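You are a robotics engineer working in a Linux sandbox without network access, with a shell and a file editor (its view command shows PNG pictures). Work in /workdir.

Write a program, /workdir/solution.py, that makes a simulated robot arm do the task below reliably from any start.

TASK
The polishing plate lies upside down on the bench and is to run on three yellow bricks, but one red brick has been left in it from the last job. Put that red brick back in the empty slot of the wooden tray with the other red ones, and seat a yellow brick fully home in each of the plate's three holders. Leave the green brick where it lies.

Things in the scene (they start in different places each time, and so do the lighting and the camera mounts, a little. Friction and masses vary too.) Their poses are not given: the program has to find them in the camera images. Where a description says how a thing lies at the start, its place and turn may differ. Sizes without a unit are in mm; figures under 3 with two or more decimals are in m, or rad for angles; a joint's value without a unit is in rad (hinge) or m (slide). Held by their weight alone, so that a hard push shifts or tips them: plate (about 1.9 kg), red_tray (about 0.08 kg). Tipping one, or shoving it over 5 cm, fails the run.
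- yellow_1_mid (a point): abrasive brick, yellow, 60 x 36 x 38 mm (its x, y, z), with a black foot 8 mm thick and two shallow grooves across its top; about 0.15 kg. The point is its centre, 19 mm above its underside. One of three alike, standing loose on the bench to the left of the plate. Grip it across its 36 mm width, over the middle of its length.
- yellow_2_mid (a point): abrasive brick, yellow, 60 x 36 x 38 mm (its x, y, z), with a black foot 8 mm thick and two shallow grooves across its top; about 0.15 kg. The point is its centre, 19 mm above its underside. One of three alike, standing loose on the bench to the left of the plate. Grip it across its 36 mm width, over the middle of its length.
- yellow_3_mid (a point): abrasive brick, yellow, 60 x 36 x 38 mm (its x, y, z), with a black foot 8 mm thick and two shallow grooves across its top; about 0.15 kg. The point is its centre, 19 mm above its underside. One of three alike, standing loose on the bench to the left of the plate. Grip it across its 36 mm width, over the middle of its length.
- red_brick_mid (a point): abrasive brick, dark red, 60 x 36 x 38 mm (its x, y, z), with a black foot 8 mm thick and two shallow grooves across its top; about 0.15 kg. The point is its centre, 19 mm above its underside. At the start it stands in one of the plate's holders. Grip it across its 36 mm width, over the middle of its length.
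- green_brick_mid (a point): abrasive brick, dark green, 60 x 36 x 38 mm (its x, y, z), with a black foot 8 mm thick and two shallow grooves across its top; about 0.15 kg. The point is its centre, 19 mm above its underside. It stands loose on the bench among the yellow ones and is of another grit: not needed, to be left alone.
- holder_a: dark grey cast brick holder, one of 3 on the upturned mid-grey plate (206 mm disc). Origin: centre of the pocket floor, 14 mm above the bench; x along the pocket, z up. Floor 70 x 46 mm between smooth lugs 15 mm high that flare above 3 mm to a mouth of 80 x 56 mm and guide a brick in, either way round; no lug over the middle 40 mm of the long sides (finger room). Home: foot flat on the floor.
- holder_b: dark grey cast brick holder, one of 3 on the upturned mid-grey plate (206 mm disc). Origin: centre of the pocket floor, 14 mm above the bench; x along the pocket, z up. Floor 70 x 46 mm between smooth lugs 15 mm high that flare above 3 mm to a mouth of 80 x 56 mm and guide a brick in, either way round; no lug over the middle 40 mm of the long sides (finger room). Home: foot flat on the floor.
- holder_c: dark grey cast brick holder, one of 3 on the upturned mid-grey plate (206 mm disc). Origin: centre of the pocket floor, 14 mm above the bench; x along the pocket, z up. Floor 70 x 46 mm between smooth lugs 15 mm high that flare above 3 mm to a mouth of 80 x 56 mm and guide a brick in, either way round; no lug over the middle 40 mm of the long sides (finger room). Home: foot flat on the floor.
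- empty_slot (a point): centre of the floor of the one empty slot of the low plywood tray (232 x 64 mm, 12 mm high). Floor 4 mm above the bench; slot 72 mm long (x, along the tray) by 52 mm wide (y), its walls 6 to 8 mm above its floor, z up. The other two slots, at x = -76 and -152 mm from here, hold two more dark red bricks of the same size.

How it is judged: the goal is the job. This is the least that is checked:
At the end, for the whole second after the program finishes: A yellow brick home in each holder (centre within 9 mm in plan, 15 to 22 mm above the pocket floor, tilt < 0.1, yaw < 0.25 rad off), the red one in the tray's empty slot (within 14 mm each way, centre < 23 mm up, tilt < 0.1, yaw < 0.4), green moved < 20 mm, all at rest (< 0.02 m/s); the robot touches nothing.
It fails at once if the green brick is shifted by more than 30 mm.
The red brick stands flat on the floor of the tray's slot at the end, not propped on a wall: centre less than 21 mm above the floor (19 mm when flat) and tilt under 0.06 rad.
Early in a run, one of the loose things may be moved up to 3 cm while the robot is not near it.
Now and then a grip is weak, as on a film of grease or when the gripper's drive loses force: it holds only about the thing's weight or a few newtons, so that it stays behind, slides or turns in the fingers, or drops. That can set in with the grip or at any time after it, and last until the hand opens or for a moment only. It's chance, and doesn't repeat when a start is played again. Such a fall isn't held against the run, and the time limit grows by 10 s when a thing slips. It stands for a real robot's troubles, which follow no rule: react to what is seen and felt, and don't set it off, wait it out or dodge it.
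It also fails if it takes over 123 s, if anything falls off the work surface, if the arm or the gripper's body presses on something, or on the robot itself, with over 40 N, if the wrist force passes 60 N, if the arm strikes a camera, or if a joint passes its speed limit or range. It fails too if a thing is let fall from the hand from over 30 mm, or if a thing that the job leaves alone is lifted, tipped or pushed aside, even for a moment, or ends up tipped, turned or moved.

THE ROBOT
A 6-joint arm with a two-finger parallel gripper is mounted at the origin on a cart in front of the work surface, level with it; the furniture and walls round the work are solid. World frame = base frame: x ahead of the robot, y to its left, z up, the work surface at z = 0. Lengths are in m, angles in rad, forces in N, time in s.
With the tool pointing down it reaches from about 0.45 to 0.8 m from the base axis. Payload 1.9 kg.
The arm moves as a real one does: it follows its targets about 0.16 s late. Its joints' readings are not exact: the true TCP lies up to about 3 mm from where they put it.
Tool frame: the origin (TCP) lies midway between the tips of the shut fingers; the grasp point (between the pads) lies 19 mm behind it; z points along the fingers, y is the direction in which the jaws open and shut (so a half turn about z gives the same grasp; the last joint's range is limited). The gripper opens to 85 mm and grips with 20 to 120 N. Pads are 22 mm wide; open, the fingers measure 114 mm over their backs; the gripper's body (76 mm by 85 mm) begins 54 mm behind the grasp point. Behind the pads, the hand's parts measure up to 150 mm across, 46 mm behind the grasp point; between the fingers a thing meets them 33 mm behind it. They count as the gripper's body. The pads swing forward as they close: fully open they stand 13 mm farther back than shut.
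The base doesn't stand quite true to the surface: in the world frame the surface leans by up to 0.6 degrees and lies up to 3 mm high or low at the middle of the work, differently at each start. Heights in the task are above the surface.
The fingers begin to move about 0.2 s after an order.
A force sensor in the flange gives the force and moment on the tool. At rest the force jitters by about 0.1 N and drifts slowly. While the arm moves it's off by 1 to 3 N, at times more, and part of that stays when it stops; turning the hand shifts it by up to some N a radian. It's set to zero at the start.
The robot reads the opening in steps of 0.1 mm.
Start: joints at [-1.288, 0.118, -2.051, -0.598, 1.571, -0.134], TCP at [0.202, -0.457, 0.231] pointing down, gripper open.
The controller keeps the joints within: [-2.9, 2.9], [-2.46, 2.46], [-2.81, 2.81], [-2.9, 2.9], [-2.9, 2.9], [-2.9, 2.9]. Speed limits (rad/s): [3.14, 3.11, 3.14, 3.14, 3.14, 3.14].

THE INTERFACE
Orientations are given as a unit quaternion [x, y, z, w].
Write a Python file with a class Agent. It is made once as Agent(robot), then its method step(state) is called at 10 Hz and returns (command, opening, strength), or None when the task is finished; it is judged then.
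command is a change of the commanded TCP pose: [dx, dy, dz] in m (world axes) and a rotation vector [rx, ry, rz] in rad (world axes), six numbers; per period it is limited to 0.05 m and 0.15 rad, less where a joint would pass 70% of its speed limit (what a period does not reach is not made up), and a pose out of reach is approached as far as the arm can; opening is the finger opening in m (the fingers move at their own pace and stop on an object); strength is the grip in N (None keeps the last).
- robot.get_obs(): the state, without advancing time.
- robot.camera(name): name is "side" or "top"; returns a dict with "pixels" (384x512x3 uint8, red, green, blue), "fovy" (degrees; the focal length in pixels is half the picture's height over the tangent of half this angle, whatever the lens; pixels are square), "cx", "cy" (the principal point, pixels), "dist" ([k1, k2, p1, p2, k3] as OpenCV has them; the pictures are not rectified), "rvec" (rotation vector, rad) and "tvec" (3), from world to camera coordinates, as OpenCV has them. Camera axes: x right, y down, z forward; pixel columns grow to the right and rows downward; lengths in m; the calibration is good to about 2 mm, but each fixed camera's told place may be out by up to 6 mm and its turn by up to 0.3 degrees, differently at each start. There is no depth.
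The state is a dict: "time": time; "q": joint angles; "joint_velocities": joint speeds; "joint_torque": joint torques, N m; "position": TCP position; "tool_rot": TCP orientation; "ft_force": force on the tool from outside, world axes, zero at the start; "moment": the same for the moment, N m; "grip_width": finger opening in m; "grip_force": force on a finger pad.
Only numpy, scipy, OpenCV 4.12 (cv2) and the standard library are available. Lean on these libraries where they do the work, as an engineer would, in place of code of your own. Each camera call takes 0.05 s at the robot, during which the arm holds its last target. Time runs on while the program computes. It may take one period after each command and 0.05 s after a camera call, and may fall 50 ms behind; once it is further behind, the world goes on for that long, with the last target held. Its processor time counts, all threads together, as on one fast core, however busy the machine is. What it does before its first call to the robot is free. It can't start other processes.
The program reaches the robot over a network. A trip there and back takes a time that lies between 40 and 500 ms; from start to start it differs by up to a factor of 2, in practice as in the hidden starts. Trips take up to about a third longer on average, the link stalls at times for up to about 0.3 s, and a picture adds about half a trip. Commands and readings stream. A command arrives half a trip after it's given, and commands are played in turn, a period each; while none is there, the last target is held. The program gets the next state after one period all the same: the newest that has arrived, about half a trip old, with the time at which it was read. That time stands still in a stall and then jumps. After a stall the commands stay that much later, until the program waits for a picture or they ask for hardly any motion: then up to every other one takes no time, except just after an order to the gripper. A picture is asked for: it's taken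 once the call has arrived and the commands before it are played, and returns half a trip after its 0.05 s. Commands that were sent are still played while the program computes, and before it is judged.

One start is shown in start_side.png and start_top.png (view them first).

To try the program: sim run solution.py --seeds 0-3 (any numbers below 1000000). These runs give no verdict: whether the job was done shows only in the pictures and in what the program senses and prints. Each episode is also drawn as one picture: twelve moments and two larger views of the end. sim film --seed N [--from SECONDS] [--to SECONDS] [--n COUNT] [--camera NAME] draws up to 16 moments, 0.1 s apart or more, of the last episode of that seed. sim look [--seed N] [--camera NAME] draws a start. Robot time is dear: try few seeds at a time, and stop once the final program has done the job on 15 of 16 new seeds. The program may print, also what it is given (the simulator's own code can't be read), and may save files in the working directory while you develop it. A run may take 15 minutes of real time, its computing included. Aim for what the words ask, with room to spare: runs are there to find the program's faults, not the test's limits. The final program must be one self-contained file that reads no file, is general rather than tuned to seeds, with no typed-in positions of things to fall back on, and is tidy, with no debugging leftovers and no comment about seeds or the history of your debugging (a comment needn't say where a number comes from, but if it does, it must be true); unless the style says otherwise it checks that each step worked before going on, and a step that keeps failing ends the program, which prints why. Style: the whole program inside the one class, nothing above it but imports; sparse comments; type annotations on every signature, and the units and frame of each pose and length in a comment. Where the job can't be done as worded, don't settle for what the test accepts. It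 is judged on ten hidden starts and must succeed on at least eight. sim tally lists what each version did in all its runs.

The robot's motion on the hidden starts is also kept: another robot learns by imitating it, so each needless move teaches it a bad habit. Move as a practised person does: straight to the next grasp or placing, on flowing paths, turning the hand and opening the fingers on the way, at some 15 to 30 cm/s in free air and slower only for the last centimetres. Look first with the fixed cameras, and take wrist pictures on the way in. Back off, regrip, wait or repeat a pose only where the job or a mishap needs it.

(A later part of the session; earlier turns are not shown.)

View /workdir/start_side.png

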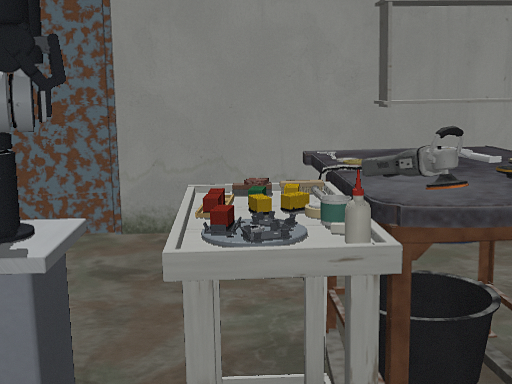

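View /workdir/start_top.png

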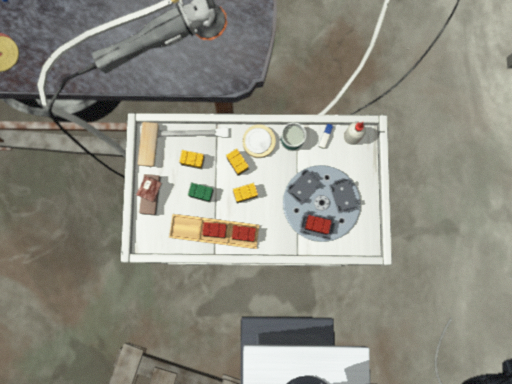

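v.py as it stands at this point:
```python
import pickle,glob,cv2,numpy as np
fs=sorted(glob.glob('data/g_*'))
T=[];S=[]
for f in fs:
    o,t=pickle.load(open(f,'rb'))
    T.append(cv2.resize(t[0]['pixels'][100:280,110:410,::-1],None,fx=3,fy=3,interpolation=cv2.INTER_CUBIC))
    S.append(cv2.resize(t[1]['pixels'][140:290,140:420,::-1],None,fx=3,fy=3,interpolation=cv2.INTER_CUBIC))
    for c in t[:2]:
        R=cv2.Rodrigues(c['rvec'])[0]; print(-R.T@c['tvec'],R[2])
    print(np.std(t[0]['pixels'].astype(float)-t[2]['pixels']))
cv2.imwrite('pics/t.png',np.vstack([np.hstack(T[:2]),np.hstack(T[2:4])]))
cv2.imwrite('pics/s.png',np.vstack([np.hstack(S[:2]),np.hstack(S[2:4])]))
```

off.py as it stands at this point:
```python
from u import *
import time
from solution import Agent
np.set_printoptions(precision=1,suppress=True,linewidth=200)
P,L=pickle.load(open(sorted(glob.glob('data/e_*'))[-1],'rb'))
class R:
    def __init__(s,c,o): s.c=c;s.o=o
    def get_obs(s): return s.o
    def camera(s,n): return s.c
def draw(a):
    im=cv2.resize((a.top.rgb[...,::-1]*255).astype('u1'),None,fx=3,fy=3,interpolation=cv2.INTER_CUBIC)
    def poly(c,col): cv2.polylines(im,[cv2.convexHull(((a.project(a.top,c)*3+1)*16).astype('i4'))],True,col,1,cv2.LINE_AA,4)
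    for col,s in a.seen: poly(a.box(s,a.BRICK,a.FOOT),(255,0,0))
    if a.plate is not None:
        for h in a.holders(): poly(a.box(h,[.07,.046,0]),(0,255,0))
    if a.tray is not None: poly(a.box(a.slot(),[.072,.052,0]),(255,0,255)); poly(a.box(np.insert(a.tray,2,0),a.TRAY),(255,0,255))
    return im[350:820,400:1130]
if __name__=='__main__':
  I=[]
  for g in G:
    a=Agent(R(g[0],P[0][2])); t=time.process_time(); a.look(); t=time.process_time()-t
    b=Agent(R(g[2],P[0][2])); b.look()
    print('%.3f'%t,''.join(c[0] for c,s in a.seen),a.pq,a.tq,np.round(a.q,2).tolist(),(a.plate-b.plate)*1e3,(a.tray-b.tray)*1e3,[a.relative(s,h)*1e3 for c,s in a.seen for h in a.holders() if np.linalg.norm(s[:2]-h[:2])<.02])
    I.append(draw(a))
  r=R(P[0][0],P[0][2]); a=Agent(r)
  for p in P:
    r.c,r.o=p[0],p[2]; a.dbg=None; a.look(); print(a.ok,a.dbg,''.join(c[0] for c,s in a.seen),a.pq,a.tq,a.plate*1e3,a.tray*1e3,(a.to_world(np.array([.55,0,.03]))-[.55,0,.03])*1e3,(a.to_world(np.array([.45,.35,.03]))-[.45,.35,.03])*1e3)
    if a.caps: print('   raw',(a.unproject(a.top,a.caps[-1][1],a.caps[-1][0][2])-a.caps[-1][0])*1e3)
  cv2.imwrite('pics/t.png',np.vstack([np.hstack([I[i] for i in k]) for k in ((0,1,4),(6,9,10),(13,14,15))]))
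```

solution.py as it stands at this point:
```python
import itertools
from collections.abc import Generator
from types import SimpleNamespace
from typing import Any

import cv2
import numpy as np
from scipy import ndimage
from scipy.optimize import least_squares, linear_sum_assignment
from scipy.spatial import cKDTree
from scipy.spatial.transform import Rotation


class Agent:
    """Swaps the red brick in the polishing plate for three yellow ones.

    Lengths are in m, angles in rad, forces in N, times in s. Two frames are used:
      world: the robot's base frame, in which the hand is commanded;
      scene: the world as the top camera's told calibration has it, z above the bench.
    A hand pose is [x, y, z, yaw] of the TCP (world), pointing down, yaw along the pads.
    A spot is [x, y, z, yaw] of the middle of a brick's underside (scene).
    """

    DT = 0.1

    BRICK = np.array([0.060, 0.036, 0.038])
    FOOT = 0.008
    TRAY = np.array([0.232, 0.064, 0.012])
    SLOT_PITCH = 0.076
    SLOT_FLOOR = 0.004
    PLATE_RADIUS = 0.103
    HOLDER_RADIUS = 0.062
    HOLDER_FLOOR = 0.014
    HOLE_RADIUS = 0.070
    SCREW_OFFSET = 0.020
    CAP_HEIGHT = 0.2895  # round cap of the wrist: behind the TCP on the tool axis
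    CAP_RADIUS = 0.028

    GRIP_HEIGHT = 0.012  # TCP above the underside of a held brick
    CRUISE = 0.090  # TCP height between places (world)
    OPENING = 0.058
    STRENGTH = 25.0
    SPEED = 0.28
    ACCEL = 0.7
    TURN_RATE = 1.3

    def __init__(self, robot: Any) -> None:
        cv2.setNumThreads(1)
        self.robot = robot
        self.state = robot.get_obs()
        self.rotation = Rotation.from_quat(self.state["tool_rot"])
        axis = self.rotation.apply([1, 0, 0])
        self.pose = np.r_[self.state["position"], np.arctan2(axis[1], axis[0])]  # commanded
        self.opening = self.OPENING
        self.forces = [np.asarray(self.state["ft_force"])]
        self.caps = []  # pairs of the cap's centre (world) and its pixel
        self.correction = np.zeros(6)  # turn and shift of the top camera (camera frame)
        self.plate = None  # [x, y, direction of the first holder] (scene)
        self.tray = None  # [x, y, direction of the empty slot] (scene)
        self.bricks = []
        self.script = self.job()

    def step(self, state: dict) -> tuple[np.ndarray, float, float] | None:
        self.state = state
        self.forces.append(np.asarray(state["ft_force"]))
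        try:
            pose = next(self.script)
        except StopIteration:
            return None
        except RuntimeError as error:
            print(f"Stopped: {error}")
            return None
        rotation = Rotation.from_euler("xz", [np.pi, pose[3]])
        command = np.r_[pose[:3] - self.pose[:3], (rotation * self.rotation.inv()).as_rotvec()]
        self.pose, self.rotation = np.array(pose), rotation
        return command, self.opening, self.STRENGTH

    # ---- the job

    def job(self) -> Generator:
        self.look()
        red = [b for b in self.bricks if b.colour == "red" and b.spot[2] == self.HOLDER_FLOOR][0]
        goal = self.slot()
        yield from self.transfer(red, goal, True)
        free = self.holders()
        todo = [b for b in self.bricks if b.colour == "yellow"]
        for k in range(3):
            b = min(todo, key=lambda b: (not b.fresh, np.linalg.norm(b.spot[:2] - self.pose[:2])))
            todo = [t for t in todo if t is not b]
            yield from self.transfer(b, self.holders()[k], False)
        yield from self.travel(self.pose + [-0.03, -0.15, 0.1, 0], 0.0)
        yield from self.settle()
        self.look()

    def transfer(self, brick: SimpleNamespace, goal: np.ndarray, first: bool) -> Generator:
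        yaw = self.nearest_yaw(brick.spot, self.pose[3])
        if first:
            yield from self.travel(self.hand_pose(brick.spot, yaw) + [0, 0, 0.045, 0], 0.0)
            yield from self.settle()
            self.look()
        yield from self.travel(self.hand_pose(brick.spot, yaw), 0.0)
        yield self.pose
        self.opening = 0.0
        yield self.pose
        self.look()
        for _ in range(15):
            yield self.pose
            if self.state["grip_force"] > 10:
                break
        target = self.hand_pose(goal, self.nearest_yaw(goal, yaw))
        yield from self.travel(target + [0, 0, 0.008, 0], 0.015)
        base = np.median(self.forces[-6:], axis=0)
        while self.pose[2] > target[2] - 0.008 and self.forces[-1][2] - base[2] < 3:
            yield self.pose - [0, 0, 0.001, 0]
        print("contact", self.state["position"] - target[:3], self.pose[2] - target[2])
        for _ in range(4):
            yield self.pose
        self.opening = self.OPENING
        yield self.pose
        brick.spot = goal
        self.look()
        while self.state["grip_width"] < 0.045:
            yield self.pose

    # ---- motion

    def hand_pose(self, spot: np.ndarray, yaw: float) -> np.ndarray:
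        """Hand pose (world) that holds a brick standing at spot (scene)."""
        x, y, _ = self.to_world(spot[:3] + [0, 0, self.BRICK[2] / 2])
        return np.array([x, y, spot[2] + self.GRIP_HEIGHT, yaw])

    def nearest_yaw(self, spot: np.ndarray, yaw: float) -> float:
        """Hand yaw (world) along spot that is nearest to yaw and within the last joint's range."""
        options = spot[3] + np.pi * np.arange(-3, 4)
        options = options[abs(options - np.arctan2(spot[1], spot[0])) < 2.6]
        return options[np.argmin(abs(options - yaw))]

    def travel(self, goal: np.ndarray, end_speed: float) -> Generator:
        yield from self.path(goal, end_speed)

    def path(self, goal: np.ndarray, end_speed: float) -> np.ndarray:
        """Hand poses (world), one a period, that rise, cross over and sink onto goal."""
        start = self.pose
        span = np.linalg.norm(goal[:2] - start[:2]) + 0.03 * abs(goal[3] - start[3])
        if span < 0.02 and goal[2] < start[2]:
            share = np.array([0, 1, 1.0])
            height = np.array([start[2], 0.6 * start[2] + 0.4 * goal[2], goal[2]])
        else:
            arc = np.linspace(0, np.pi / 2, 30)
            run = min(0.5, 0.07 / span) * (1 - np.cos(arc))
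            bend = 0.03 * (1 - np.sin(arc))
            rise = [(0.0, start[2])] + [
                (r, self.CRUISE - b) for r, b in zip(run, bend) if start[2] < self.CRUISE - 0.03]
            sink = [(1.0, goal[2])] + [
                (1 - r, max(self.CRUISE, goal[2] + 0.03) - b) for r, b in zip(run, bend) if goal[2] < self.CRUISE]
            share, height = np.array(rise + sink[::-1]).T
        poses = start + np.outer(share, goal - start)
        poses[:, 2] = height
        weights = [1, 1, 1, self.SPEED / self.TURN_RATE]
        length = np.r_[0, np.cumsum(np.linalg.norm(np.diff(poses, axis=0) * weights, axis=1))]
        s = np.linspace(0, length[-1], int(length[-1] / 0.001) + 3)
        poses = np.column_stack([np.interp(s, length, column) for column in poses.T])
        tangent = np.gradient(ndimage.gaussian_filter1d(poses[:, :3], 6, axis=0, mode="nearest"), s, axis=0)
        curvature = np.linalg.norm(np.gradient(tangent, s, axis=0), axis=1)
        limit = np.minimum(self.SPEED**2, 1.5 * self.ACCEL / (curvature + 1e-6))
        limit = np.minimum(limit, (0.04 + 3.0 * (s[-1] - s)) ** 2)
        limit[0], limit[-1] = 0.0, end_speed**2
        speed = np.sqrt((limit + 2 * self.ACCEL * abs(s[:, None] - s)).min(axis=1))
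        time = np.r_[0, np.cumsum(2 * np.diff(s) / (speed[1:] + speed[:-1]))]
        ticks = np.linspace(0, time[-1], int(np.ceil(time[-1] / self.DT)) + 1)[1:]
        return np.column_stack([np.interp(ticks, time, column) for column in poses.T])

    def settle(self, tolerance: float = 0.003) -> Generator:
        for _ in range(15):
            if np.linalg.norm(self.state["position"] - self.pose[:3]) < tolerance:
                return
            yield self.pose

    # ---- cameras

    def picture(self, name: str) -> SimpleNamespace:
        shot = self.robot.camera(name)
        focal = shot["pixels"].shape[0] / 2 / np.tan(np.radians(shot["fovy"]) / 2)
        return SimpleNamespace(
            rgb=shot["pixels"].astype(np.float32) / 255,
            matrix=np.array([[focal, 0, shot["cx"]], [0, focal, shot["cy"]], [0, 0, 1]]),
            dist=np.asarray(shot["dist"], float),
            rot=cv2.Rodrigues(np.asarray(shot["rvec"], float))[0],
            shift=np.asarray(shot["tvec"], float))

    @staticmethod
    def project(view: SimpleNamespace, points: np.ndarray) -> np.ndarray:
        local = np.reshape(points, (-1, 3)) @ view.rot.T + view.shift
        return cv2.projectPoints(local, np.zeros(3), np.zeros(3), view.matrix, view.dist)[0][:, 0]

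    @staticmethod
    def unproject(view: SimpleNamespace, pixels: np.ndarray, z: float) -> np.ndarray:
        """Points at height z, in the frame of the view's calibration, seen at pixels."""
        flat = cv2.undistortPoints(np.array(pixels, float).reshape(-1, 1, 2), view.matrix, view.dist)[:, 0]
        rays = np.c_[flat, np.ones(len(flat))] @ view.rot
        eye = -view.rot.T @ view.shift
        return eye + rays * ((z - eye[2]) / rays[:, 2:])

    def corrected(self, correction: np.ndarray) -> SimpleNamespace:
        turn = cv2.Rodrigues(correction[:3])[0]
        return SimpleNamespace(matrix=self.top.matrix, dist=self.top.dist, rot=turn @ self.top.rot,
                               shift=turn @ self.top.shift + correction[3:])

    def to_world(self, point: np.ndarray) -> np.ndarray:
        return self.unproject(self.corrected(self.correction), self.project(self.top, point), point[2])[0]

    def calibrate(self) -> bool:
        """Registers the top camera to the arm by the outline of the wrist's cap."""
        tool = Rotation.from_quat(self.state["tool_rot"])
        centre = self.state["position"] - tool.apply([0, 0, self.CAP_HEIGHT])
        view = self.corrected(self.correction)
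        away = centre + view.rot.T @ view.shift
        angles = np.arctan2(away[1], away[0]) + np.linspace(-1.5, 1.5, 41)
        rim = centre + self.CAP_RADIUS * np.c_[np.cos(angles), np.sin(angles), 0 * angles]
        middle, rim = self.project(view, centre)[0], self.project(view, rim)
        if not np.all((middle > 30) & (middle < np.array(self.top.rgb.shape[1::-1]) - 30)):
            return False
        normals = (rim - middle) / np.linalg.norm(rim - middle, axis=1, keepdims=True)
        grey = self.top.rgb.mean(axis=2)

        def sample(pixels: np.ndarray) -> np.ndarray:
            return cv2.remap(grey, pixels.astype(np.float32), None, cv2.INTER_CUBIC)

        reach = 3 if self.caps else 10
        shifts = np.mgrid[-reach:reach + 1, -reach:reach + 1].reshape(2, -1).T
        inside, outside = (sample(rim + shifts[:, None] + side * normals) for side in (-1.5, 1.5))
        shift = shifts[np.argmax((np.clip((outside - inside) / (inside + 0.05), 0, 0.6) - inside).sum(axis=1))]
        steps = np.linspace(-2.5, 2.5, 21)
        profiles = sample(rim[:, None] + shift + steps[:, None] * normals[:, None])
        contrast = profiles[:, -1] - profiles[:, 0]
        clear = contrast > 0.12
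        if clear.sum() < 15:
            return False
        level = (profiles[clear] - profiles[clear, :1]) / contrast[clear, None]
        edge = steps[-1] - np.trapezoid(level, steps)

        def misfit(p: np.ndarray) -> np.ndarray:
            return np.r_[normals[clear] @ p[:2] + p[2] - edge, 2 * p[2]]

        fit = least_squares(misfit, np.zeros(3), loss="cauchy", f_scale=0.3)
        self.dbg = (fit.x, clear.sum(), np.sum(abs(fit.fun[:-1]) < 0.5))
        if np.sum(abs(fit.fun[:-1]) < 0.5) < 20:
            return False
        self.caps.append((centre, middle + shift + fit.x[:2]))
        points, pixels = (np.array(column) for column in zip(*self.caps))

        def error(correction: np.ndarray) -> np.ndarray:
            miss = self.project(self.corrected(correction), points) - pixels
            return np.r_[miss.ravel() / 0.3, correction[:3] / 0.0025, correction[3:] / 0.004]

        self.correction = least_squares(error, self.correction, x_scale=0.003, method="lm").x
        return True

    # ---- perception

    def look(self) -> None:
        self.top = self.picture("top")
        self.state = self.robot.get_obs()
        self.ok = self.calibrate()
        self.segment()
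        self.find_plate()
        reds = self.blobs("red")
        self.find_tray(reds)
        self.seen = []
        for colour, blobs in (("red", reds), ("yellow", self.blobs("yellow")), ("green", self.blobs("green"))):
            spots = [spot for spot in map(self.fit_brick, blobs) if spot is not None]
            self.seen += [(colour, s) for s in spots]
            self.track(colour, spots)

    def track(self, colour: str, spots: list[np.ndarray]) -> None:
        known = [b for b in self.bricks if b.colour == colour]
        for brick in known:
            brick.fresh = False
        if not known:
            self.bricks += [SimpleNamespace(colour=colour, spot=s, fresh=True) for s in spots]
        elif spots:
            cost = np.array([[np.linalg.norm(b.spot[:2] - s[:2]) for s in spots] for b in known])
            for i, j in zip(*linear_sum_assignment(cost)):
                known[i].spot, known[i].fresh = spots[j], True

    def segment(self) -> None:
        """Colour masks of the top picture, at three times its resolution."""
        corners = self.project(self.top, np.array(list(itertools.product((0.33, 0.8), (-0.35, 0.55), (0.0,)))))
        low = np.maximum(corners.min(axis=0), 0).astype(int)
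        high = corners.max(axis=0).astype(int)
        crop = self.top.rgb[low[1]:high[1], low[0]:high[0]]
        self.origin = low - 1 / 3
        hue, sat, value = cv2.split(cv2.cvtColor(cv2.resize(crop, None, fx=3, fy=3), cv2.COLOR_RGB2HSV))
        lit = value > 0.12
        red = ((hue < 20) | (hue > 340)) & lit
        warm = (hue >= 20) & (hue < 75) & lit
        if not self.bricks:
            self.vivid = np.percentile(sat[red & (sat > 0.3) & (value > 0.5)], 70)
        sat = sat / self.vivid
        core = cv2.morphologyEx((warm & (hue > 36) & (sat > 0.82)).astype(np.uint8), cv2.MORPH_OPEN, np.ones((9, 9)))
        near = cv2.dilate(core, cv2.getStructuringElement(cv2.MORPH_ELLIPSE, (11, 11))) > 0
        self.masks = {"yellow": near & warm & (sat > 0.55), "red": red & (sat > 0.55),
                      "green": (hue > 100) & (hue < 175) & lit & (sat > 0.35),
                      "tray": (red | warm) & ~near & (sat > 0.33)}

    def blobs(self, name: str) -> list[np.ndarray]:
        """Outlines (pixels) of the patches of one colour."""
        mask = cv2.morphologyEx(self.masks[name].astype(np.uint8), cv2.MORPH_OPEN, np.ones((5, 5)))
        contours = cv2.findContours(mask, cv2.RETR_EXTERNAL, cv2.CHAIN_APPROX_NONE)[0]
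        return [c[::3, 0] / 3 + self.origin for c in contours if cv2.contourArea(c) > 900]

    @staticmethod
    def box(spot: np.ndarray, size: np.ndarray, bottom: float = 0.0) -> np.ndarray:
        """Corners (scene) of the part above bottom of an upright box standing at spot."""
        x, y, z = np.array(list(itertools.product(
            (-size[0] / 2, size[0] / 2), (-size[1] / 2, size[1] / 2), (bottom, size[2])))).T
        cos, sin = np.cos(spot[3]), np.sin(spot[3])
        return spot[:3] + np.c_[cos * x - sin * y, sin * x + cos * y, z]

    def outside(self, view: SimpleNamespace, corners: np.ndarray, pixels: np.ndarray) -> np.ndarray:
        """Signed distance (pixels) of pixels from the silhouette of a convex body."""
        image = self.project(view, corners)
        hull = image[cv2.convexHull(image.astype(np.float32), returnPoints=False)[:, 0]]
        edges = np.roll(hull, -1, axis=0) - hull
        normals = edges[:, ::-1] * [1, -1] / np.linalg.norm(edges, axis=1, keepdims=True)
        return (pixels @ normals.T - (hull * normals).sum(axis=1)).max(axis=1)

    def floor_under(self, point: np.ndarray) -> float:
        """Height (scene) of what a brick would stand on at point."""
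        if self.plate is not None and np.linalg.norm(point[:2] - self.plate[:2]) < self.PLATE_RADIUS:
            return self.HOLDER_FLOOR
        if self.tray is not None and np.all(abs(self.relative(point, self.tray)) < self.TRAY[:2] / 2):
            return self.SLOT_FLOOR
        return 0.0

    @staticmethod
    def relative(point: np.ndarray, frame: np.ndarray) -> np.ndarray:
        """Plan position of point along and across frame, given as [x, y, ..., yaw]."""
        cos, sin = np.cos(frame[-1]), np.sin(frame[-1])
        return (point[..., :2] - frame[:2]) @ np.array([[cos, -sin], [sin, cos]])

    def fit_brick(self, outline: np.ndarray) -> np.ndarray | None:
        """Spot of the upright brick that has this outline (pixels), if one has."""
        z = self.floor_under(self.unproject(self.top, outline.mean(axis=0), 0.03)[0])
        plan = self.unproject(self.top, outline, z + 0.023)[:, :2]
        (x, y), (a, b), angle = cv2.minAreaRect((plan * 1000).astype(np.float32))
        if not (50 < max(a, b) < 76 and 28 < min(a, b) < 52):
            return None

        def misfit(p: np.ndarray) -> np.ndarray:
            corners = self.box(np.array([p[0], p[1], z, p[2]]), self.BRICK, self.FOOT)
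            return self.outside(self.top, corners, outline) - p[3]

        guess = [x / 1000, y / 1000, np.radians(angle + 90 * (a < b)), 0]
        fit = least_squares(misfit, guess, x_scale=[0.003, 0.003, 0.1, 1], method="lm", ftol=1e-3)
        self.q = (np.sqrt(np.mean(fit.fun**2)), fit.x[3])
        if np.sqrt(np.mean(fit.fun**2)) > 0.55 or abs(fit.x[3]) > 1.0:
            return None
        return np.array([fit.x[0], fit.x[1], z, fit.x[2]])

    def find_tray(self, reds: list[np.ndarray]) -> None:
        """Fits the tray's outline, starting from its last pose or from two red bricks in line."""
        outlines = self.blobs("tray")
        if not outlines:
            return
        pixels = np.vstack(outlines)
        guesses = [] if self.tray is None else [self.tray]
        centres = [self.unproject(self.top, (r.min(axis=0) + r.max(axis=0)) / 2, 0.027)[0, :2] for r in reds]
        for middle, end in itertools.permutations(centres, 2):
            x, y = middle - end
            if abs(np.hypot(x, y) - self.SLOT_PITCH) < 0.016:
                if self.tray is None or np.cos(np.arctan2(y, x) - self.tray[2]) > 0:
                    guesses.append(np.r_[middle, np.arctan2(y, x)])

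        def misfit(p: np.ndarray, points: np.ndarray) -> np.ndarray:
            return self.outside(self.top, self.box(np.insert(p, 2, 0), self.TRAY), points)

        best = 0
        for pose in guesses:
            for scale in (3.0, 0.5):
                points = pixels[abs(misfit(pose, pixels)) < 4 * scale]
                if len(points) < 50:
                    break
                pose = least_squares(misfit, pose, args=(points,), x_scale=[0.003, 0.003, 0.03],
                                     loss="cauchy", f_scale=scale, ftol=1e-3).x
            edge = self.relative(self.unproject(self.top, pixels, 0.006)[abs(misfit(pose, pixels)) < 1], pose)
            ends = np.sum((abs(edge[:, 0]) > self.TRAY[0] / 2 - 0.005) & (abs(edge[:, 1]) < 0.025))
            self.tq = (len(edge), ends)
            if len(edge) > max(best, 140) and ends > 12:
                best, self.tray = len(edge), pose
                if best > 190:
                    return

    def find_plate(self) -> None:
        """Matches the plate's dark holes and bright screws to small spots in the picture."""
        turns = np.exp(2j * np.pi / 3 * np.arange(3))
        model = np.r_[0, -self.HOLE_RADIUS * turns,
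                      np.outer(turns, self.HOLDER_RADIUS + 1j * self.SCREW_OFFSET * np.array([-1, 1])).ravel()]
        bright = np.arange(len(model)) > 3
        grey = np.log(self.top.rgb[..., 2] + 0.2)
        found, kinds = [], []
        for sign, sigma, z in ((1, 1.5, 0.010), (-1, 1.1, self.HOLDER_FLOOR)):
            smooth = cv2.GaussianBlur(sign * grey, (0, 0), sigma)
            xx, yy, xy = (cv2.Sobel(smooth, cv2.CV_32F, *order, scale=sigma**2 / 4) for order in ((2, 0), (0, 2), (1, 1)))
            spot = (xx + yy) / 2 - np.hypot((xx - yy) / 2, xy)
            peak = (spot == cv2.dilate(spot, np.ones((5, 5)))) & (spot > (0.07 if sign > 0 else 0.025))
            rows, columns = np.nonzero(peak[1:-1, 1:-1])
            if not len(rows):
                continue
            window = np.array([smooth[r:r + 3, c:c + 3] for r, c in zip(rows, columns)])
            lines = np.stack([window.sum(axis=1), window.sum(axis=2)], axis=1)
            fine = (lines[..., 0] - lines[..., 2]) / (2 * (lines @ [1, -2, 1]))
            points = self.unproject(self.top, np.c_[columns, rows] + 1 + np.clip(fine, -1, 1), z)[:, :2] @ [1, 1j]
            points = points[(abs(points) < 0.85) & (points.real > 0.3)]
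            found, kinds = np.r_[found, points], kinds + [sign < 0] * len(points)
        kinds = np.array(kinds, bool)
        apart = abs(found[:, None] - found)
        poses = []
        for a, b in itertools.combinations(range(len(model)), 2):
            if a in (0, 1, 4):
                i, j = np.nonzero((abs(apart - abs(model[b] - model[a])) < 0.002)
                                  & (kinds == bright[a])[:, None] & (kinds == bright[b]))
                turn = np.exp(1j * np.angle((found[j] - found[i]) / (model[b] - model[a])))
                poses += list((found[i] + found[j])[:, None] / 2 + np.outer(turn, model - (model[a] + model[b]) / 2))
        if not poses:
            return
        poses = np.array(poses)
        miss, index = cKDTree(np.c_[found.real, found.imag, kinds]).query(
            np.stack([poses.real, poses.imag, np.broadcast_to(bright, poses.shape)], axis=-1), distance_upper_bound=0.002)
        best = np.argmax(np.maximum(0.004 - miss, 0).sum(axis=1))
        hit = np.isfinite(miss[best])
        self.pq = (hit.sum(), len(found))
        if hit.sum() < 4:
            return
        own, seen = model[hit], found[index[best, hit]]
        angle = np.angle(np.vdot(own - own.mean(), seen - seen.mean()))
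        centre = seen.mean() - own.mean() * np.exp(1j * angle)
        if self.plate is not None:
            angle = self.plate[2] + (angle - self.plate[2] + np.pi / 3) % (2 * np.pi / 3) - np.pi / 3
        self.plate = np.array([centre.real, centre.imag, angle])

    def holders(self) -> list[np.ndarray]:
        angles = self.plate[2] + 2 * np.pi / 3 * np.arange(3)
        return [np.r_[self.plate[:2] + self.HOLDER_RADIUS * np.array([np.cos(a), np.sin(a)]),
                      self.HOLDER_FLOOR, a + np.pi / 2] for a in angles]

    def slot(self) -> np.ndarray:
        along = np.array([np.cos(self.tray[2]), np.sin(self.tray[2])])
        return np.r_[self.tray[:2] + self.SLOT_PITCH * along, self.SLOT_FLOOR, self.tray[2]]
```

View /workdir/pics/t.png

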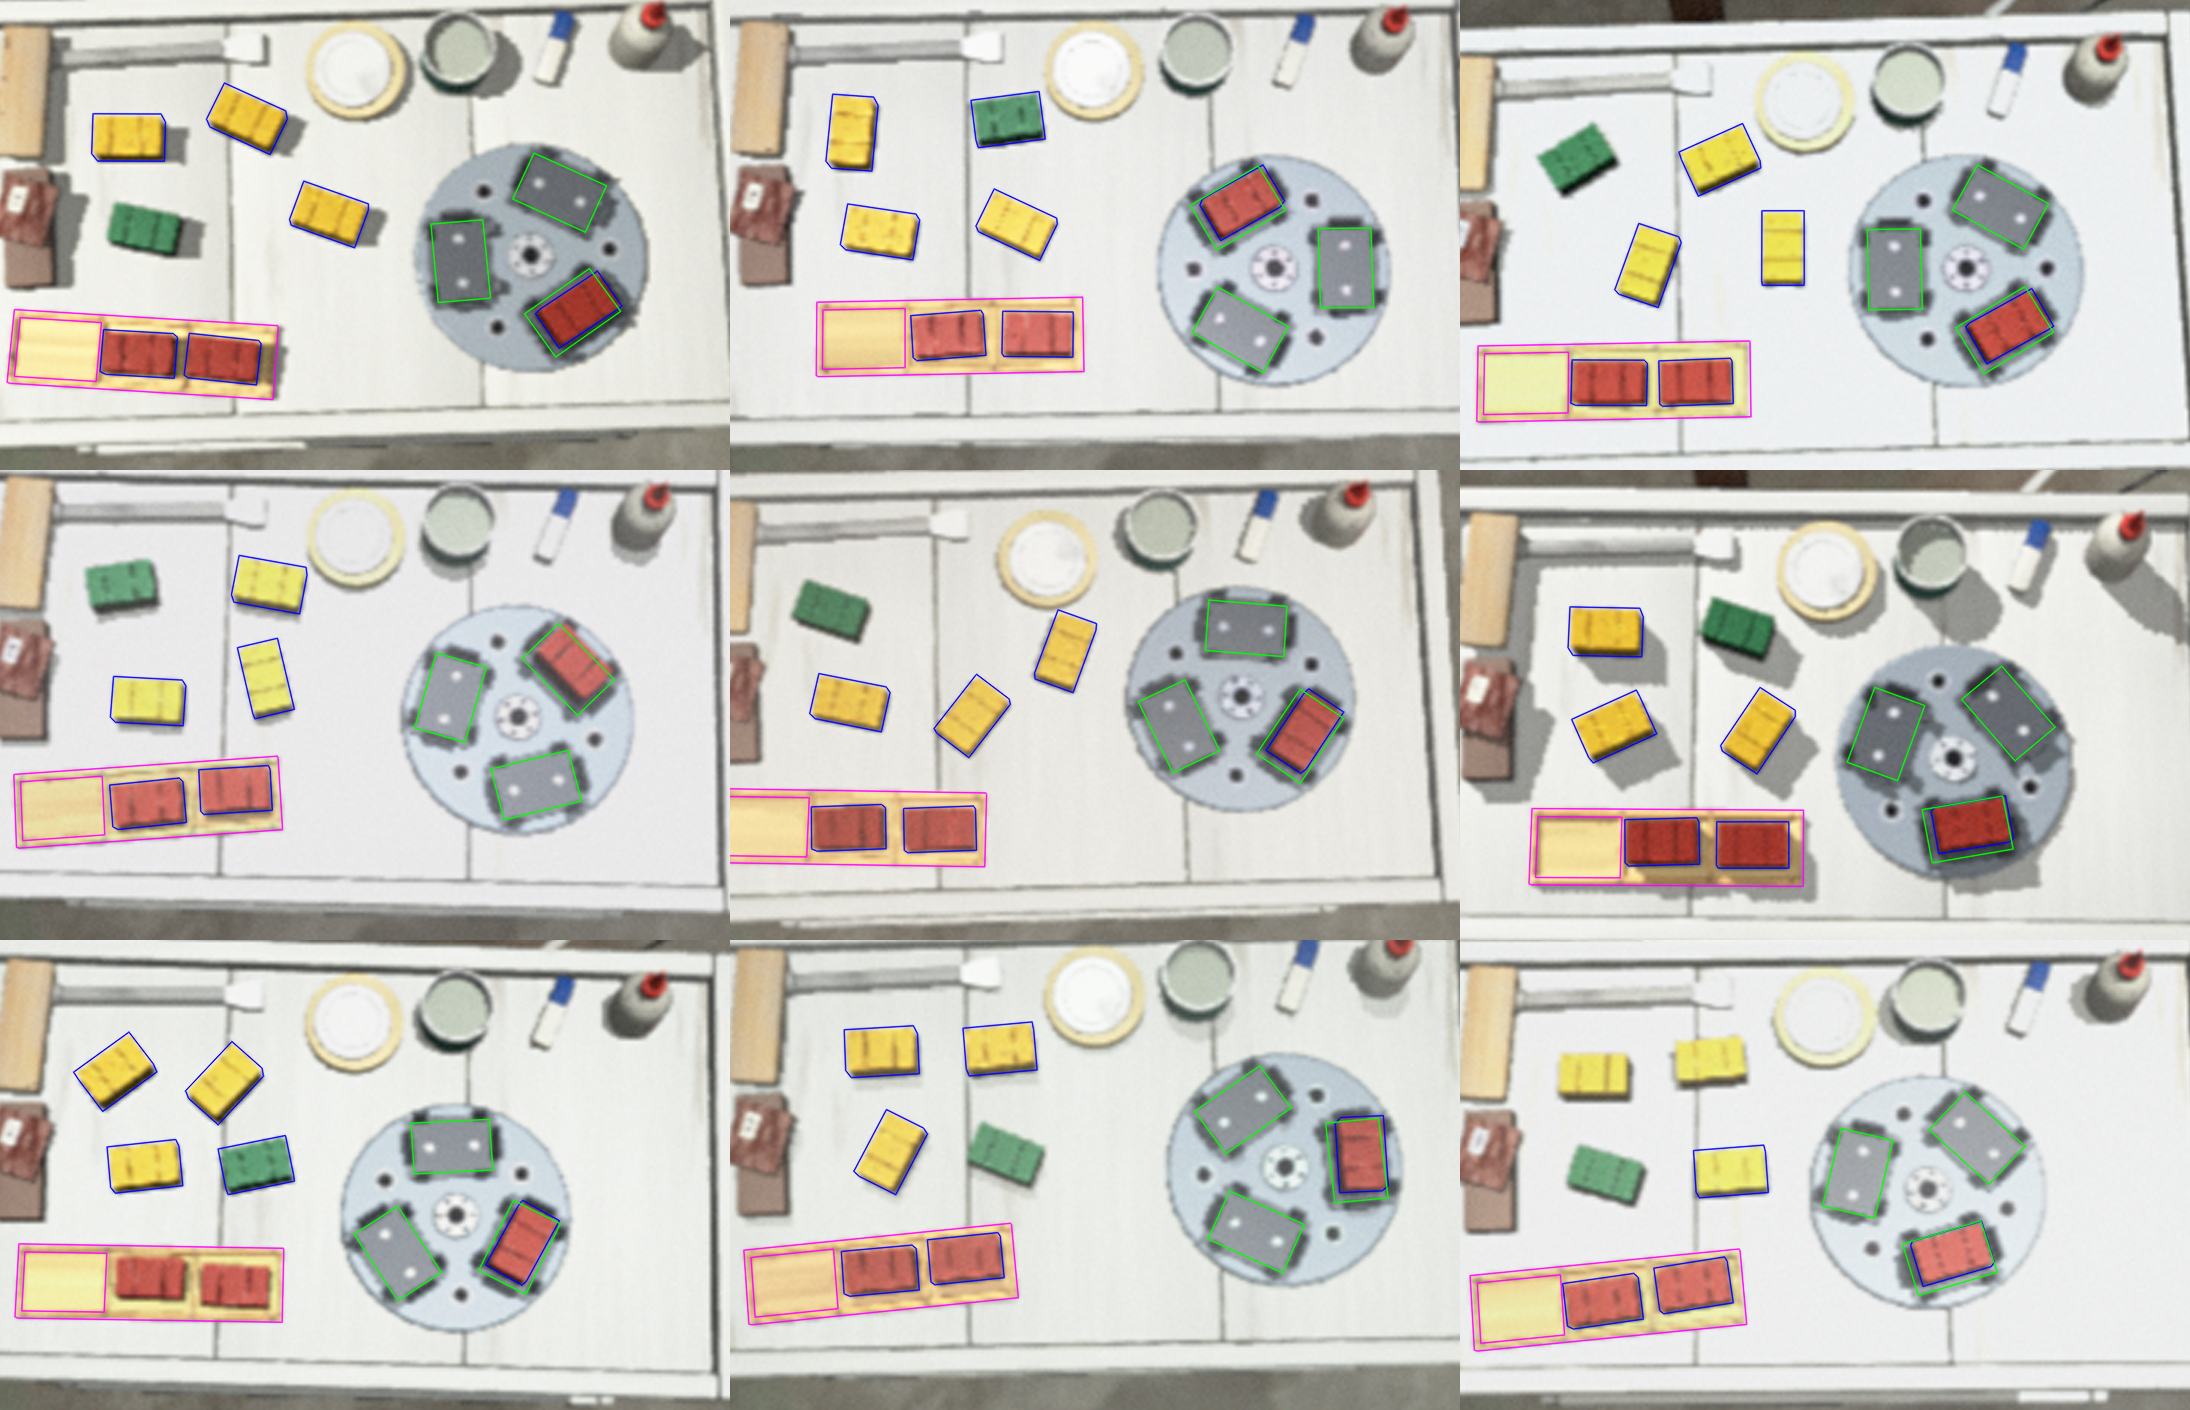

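```bash
cd /workdir; cat > m3.py <<'E'
from off import *
I=[]
for i in (0,6,10,13,15):
    a=Agent(R(G[i][0],P[0][2])); a.look(); row=[]
    for col in ('red','yellow','green'):
        for o in a.blobs(col):
            a.q=None; s=a.fit_brick(o); 
            c=o.mean(0).round().astype(int)
            im=cv2.resize(G[i][0]['pixels'][c[1]-17:c[1]+17,c[0]-17:c[0]+17,::-1],None,fx=7,fy=7,interpolation=cv2.INTER_NEAREST)
            for p in o: cv2.circle(im,tuple(((p-c+17.5)*7).astype(int)),1,(255,0,0),-1)
            if a.q: cv2.putText(im,'%.2f %.2f'%a.q,(3,14),0,.5,(255,0,255))
            row.append(im)
    I.append(np.hstack((row+[im*0]*3)[:8]))
cv2.imwrite('pics/t.png',np.vstack(I))
E
python3 m3.py
```

View /workdir/pics/t.png

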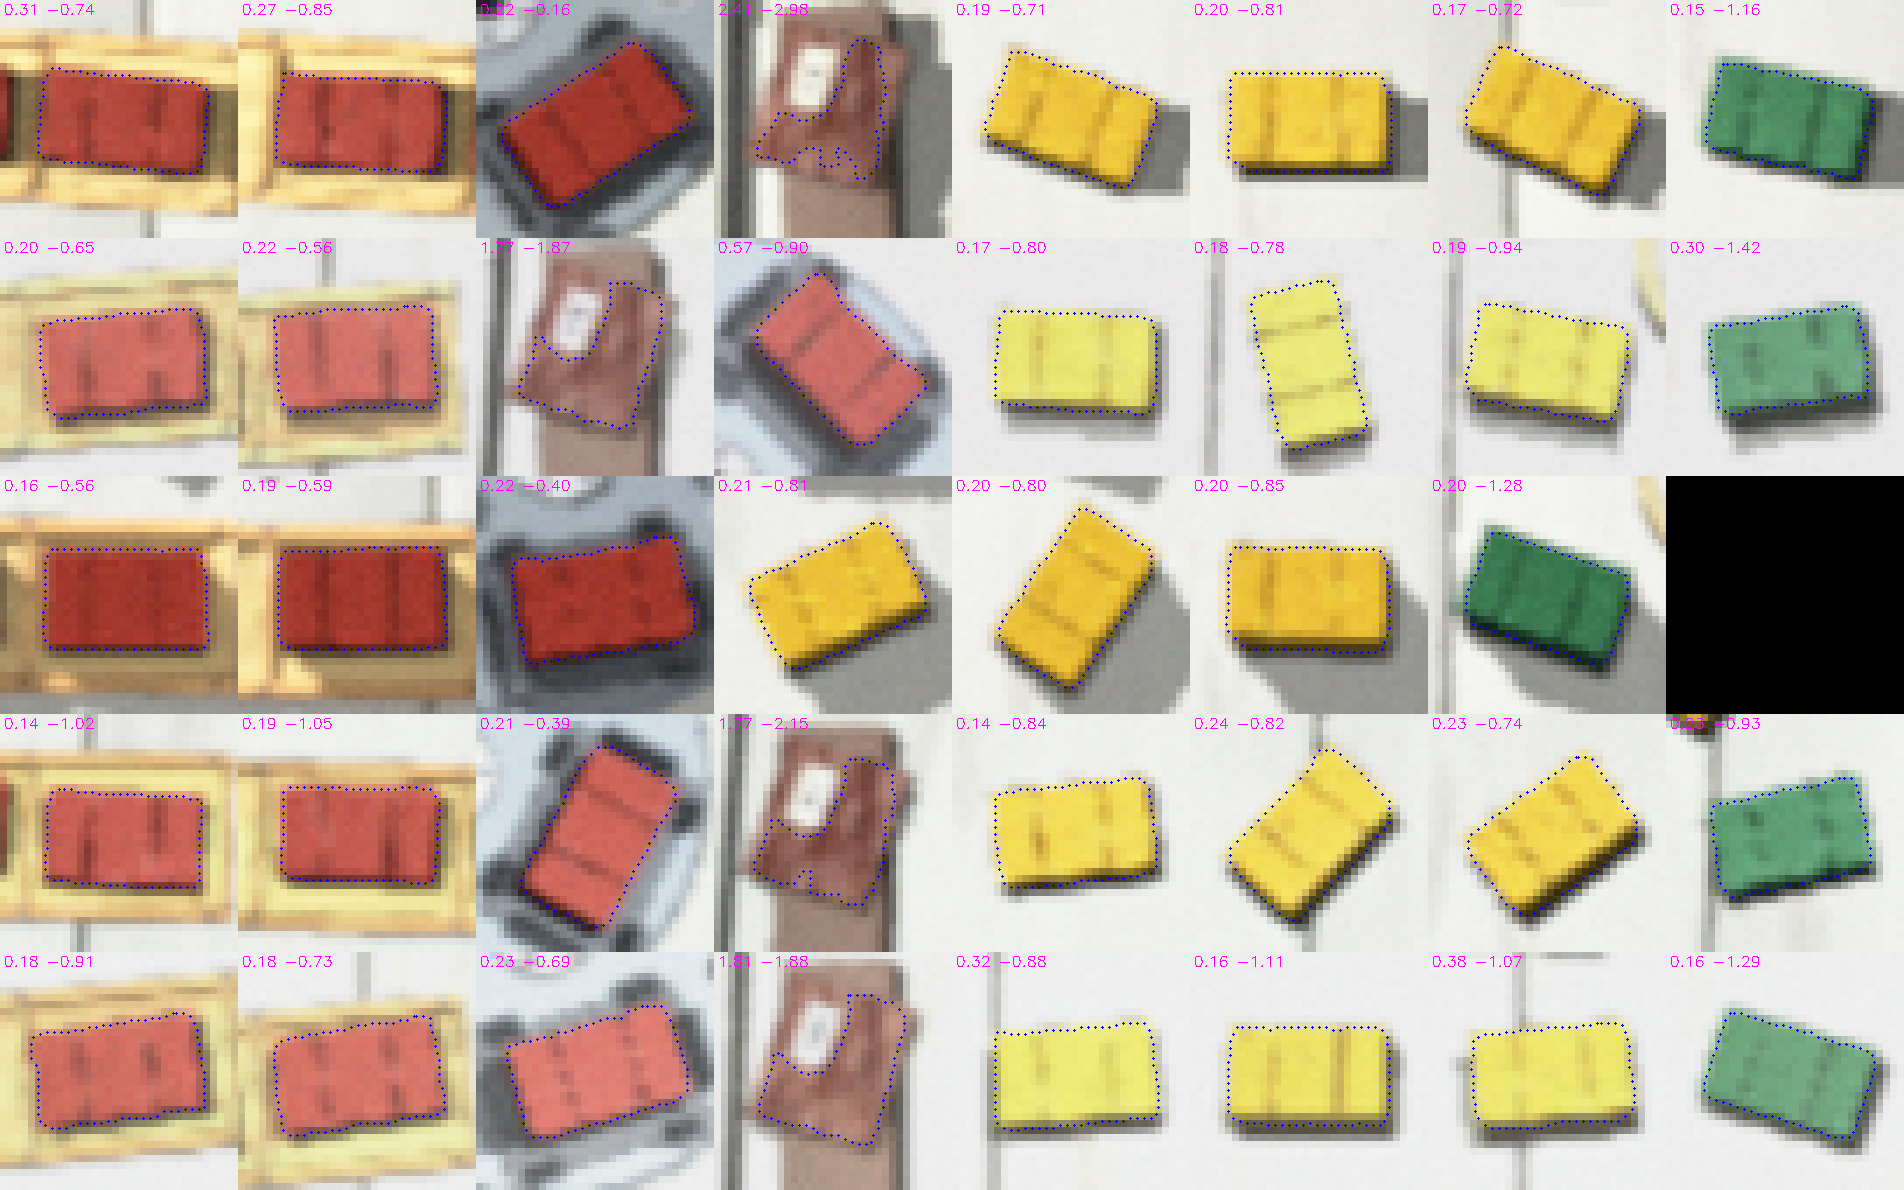

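```bash
cd /workdir; python3 - <<'E'
s=open('solution.py').read()
s=s.replace('''self.masks = {"yellow": near & warm & (sat > 0.55), "red": red & (sat > 0.55),
                      "green": (hue > 100) & (hue < 175) & lit & (sat > 0.35),''','''self.masks = {"yellow": near & warm & (sat > 0.47), "red": red & (sat > 0.45),
                      "green": (hue > 100) & (hue < 175) & lit & (sat > 0.27),''')
s=s.replace("self.BRICK, self.FOOT)\n","self.BRICK, 0.02)\n").replace("abs(fit.x[3]) > 1.0","abs(fit.x[3] + 0.3) > 0.8").replace("> 0.55 or","> 0.6 or")
s=s.replace('''            if len(edge) > max(best, 140) and ends > 12:
''','''            along = self.relative(np.array(centres), pose) if centres else np.zeros((0, 2))
            if self.tray is None and along[np.all(abs(along) < self.TRAY[:2] / 2, axis=1), 0].sum() > 0:
                pose = pose + [0, 0, np.pi]
            if len(edge) > max(best, 140) and ends > 12:
''')
s=s.replace("CAP_RADIUS = 0.028","CAP_RADIUS = 0.027")
open('solution.py','w').write(s)
E
sed -i 's/\[a.relative(s,h)/a.tray*1e3,[a.relative(s,h)/' off.py; python3 off.py | sed 's/np.int64//g'
cat > devtail.py <<'E'

import pickle, time as _t
Base=Agent
class Rec:
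    def __init__(s,r,log): s.r=r; s.log=log
    def get_obs(s):
        o=s.r.get_obs(); s.log.append(('obs',o)); return o
    def camera(s,n):
        c=s.r.camera(n); s.log.append(('cam',n,c)); return c
class Agent(Base):
    def __init__(s,robot):
        s.log=[]; s.name='data/r_%d.pkl'%_t.time_ns(); super().__init__(Rec(robot,s.log)); print(s.name)
    def look(s,*a,**k):
        old={id(b):b.spot.copy() for b in s.bricks}; pl,tr=s.plate,s.tray; n=len(s.caps)
        r=super().look(*a,**k)
        mv=['%s%s'%(b.colour[0],np.round((b.spot-old[id(b)])[:2]*1e3,1)) for b in s.bricks if id(b) in old and np.linalg.norm((b.spot-old[id(b)])[:2])>.0015]
        for nm,a,b in (('plate',pl,s.plate),('tray',tr,s.tray)):
            if a is not None and np.linalg.norm((a-b)[:2])>.0012: mv.append(nm+str(np.round((b-a)*1e3,1)))
        p=np.array([.53,.15,.03])
        print('  look %.1f'%s.state['time'],'cap' if len(s.caps)>n else '---',np.round((s.to_world(p)-p)[:2]*1e3,1),''.join(b.colour[0] for b in s.bricks if b.fresh),*mv)
        return r
    def step(s,st):
        try: r=super().step(st)
        except Exception:
            import traceback; traceback.print_exc(); print(traceback.format_exc()); r=None
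        s.log.append(('step',st,s.pose.copy(),s.opening))
        if r is None or len(s.log)%100==0: pickle.dump(s.log,open(s.name,'wb'))
        return r
E
cat solution.py devtail.py > dev.py; sim run dev.py --seeds 0
```

```text
0.048 rrryyyg ((8), 146) (222, (38)) [0.21, -0.68] [  -0.    -0.  2094.3] [-0. -0. -0.] [ 440.3  319.5 1478.3] [array([ 0.3, -1.4])]
0.039 rrryyyg ((8), 144) (222, (38)) [0.25, -0.46] [ 0.   0.  -0.1] [-0.   0.3  0.3] [ 448.5  248.9 1576.3] [array([-0.1,  1.1])]
0.040 rrryyyg ((8), 134) (225, (39)) [0.23, -0.54] [-0.   0.  -0.2] [ 0.1  0.5 -0. ] [ 442.9  313.4 1437.3] [array([ 1.3, -1. ])]
0.037 rrryyyg ((8), 147) (228, (38)) [0.35, -0.56] [  -0.    -0.  2094.2] [-0.   0.1 -0.1] [ 434.2  282.9 1580.7] [array([-0.7,  0.2])]
0.046 rrryyyg ((8), 139) (131, (0)) [0.28, -0.65] [-0.  0. -0.] [ 0.  -0.  -0.8] [ 438.9  296.2 1556.6] [array([ 0.2, -0.1])]
0.046 rrryyyg ((8), 144) (108, (0)) [0.21, -0.66] [-0.   0.   0.1] [ 1.   0.1 14.4] [ 446.   234.4 1494.7] [array([-0. ,  1.7])]
0.036 rrryyyg ((8), 97) (216, (38)) [0.22, -0.81] [0.  0.  0.5] [ 0.   0.1 -0.5] [ 444.1  300.8 1663.3] [array([-0.1, -1.4])]
0.041 rrryyyg ((8), 142) (227, (39)) [0.19, -0.61] [    0.      0.  -2094.8] [-0.  -0.  -0.3] [ 446.6  201.3 1514.6] [array([0.4, 0.9])]
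0.042 rrryyyg ((8), 145) (220, (38)) [0.3, -0.55] [  -0.     0.  2094.3] [ 0.  -0.   0.2] [ 437.6  294.5 1456.3] [array([ 0.6, -0.8])]
0.044 rrryyyg ((8), 112) (224, (37)) [0.16, -0.84] [   -0.     -0.  -2094.7] [-0.  -0.  -0.2] [ 437.3  316.1 1525.5] [array([-0.2,  0.4])]
0.044 rrryyyg ((8), 150) (225, (40)) [0.29, -0.72] [-0.   0.  -0.1] [ 0.  -0.2  0.2] [ 431.5  257.9 1574.8] [array([0.7, 0.4])]
0.049 rrryyyg ((8), 139) (222, (38)) [0.18, -0.5] [ 0.  -0.   0.2] [ 0.   1.  -3.6] [ 431.4  283.6 1507.2] [array([-0.8, -0.9])]
0.049 rrryyyg ((8), 140) (225, (38)) [0.21, -0.74] [-0.  -0.  -0.2] [0.  0.  0.5] [ 434.7  304.  1460.9] [array([-0.5, -1.1])]
0.047 rrryyyg ((8), 139) (221, (38)) [0.2, -0.49] [ 0.  -0.   0.3] [ 0.   0.1 -0.1] [ 445.6  301.8 1578.8] [array([-0.7,  0.7])]
0.035 rrryyyg ((8), 100) (226, (38)) [0.16, -0.59] [ 0.  -0.   0.1] [ 0.  -0.  -0.1] [ 448.2  316.7 1650.5] [array([1. , 0.6])]
0.038 rrryyyg ((8), 108) (223, (38)) [0.18, -0.76] [ 0.   0.  -0.1] [-0.1  0.   0.7] [ 435.8  316.8 1661.2] [array([ 0.2, -0. ])]
False None rrryyyg ((8), 134) (225, (39)) [ 527.9   25.1 -947.3] [ 442.9  313.4 1437.3] [-0.  0.  0.] [ 0. -0.  0.]
True (array([-0.1,  0.1,  0.1]), (41), (39)) rrryyyg ((8), 155) (224, (38)) [ 527.9   25.1 -947.2] [ 442.8  312.8 1438. ] [-1.7 -1.9  0. ] [-1.7 -1.8  0. ]
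   raw [[1.6 1.8 0. ]]
True (array([ 0.3, -0.1, -0. ]), (41), (40)) rrryyyg ((8), 164) (224, (38)) [ 527.9   25.  -946. ] [ 442.8  312.7 1437.7] [-2.  -1.4  0. ] [-2.3 -1.2  0. ]
   raw [[1.8 1.2 0. ]]
True (array([ 0.8, -0. ,  0.1]), (41), (41)) rrryyyg ((6), 167) (224, (38)) [ 527.7   25.3 -950.5] [ 442.8  312.8 1437.7] [-2.  -1.6  0. ] [-2.2 -1.5  0. ]
   raw [[ 1.8  1.7 -0. ]]
True (array([-0. , -0.1,  0.1]), (36), (30)) rrryyyg ((7), 196) (224, (38)) [ 528.1   25.5 -941.2] [ 442.8  312.8 1437.8] [-2.1 -1.7  0. ] [-2.3 -1.6  0. ]
   raw [[2.  1.5 0. ]]
True (array([-0. , -0.1,  0. ]), (38), (31)) rrryyyg ((7), 181) (224, (38)) [ 528.1   25.3 -943.3] [ 442.8  312.7 1437.2] [-2.2 -1.7  0. ] [-2.4 -1.7  0. ]
   raw [[2.  1.6 0. ]]
True (array([-0.1, -0.4,  0. ]), (33), (22)) rryyg ((8), 168) (155, (38)) [ 527.9   25.1 -947.5] [ 443.   313.  1435.9] [-2.3 -1.8  0. ] [-2.9 -2.   0. ]
   raw [[2.9 1.7 0. ]]
False (array([-0. ,  0.2,  0. ]), (19), (15)) rryy ((7), 170) (221, (38)) [ 527.7   25.3 -947.9] [ 442.8  312.5 1437.6] [-2.3 -1.8  0. ] [-2.9 -2.   0. ]
   raw [[2.9 1.7 0. ]]
seed 0: ran (35.46 s, 0.23 s of it while the program computed)
  peaks (forces smoothed over 0.04 s; joint_speed as a share of its limit): {'wrist_N': 57.35, 'joint_speed': 0.43}
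  printed:
    data/r_1799223740448710967.pkl
      look 0.1 --- [ 0. -0.] rrryyyg
      look 3.4 cap [-3.3 -1.4] rryyyg y[ 9.5 13. ]
      look 4.5 cap [-3.5 -1.4] rryyyg
    contact [7.42721626e-04 5.83164515e-05 3.11598607e-03] -0.0010000000000000078
      look 8.7 --- [-3.5 -1.4] rryyyg
      look 12.2 cap [-2.4 -1. ] ryyg r[1.4 1.3]
    contact [-0.00010064 -0.00016514 -0.00073508] -0.0040000000000000105
      look 16.6 cap [-2.3 -0.9] rrryyg
      look 19.3 cap [-2.5 -0.8] rrryy y[1.2 0.9]
    contact [-0.00041314 -0.00019481 -0.00368979] -0.008000000000000014
      look 24.0 cap [-2.5 -0.8] rrryyyg y[ 85.  115.2]
      look 27.3 cap [-2.7 -0.8] rryy
    contact [ 0.00056882 -0.00036168 -0.00013779] -0.006000000000000012
      look 31.8 --- [-2.7 -0.8] rrryyg
      look 34.0 cap [-3. -1.] rrryyyg y[ 1.9 -0.3]
seed 0 drawn, picture: /workdir/pics/film_18_0.png
1 run
```

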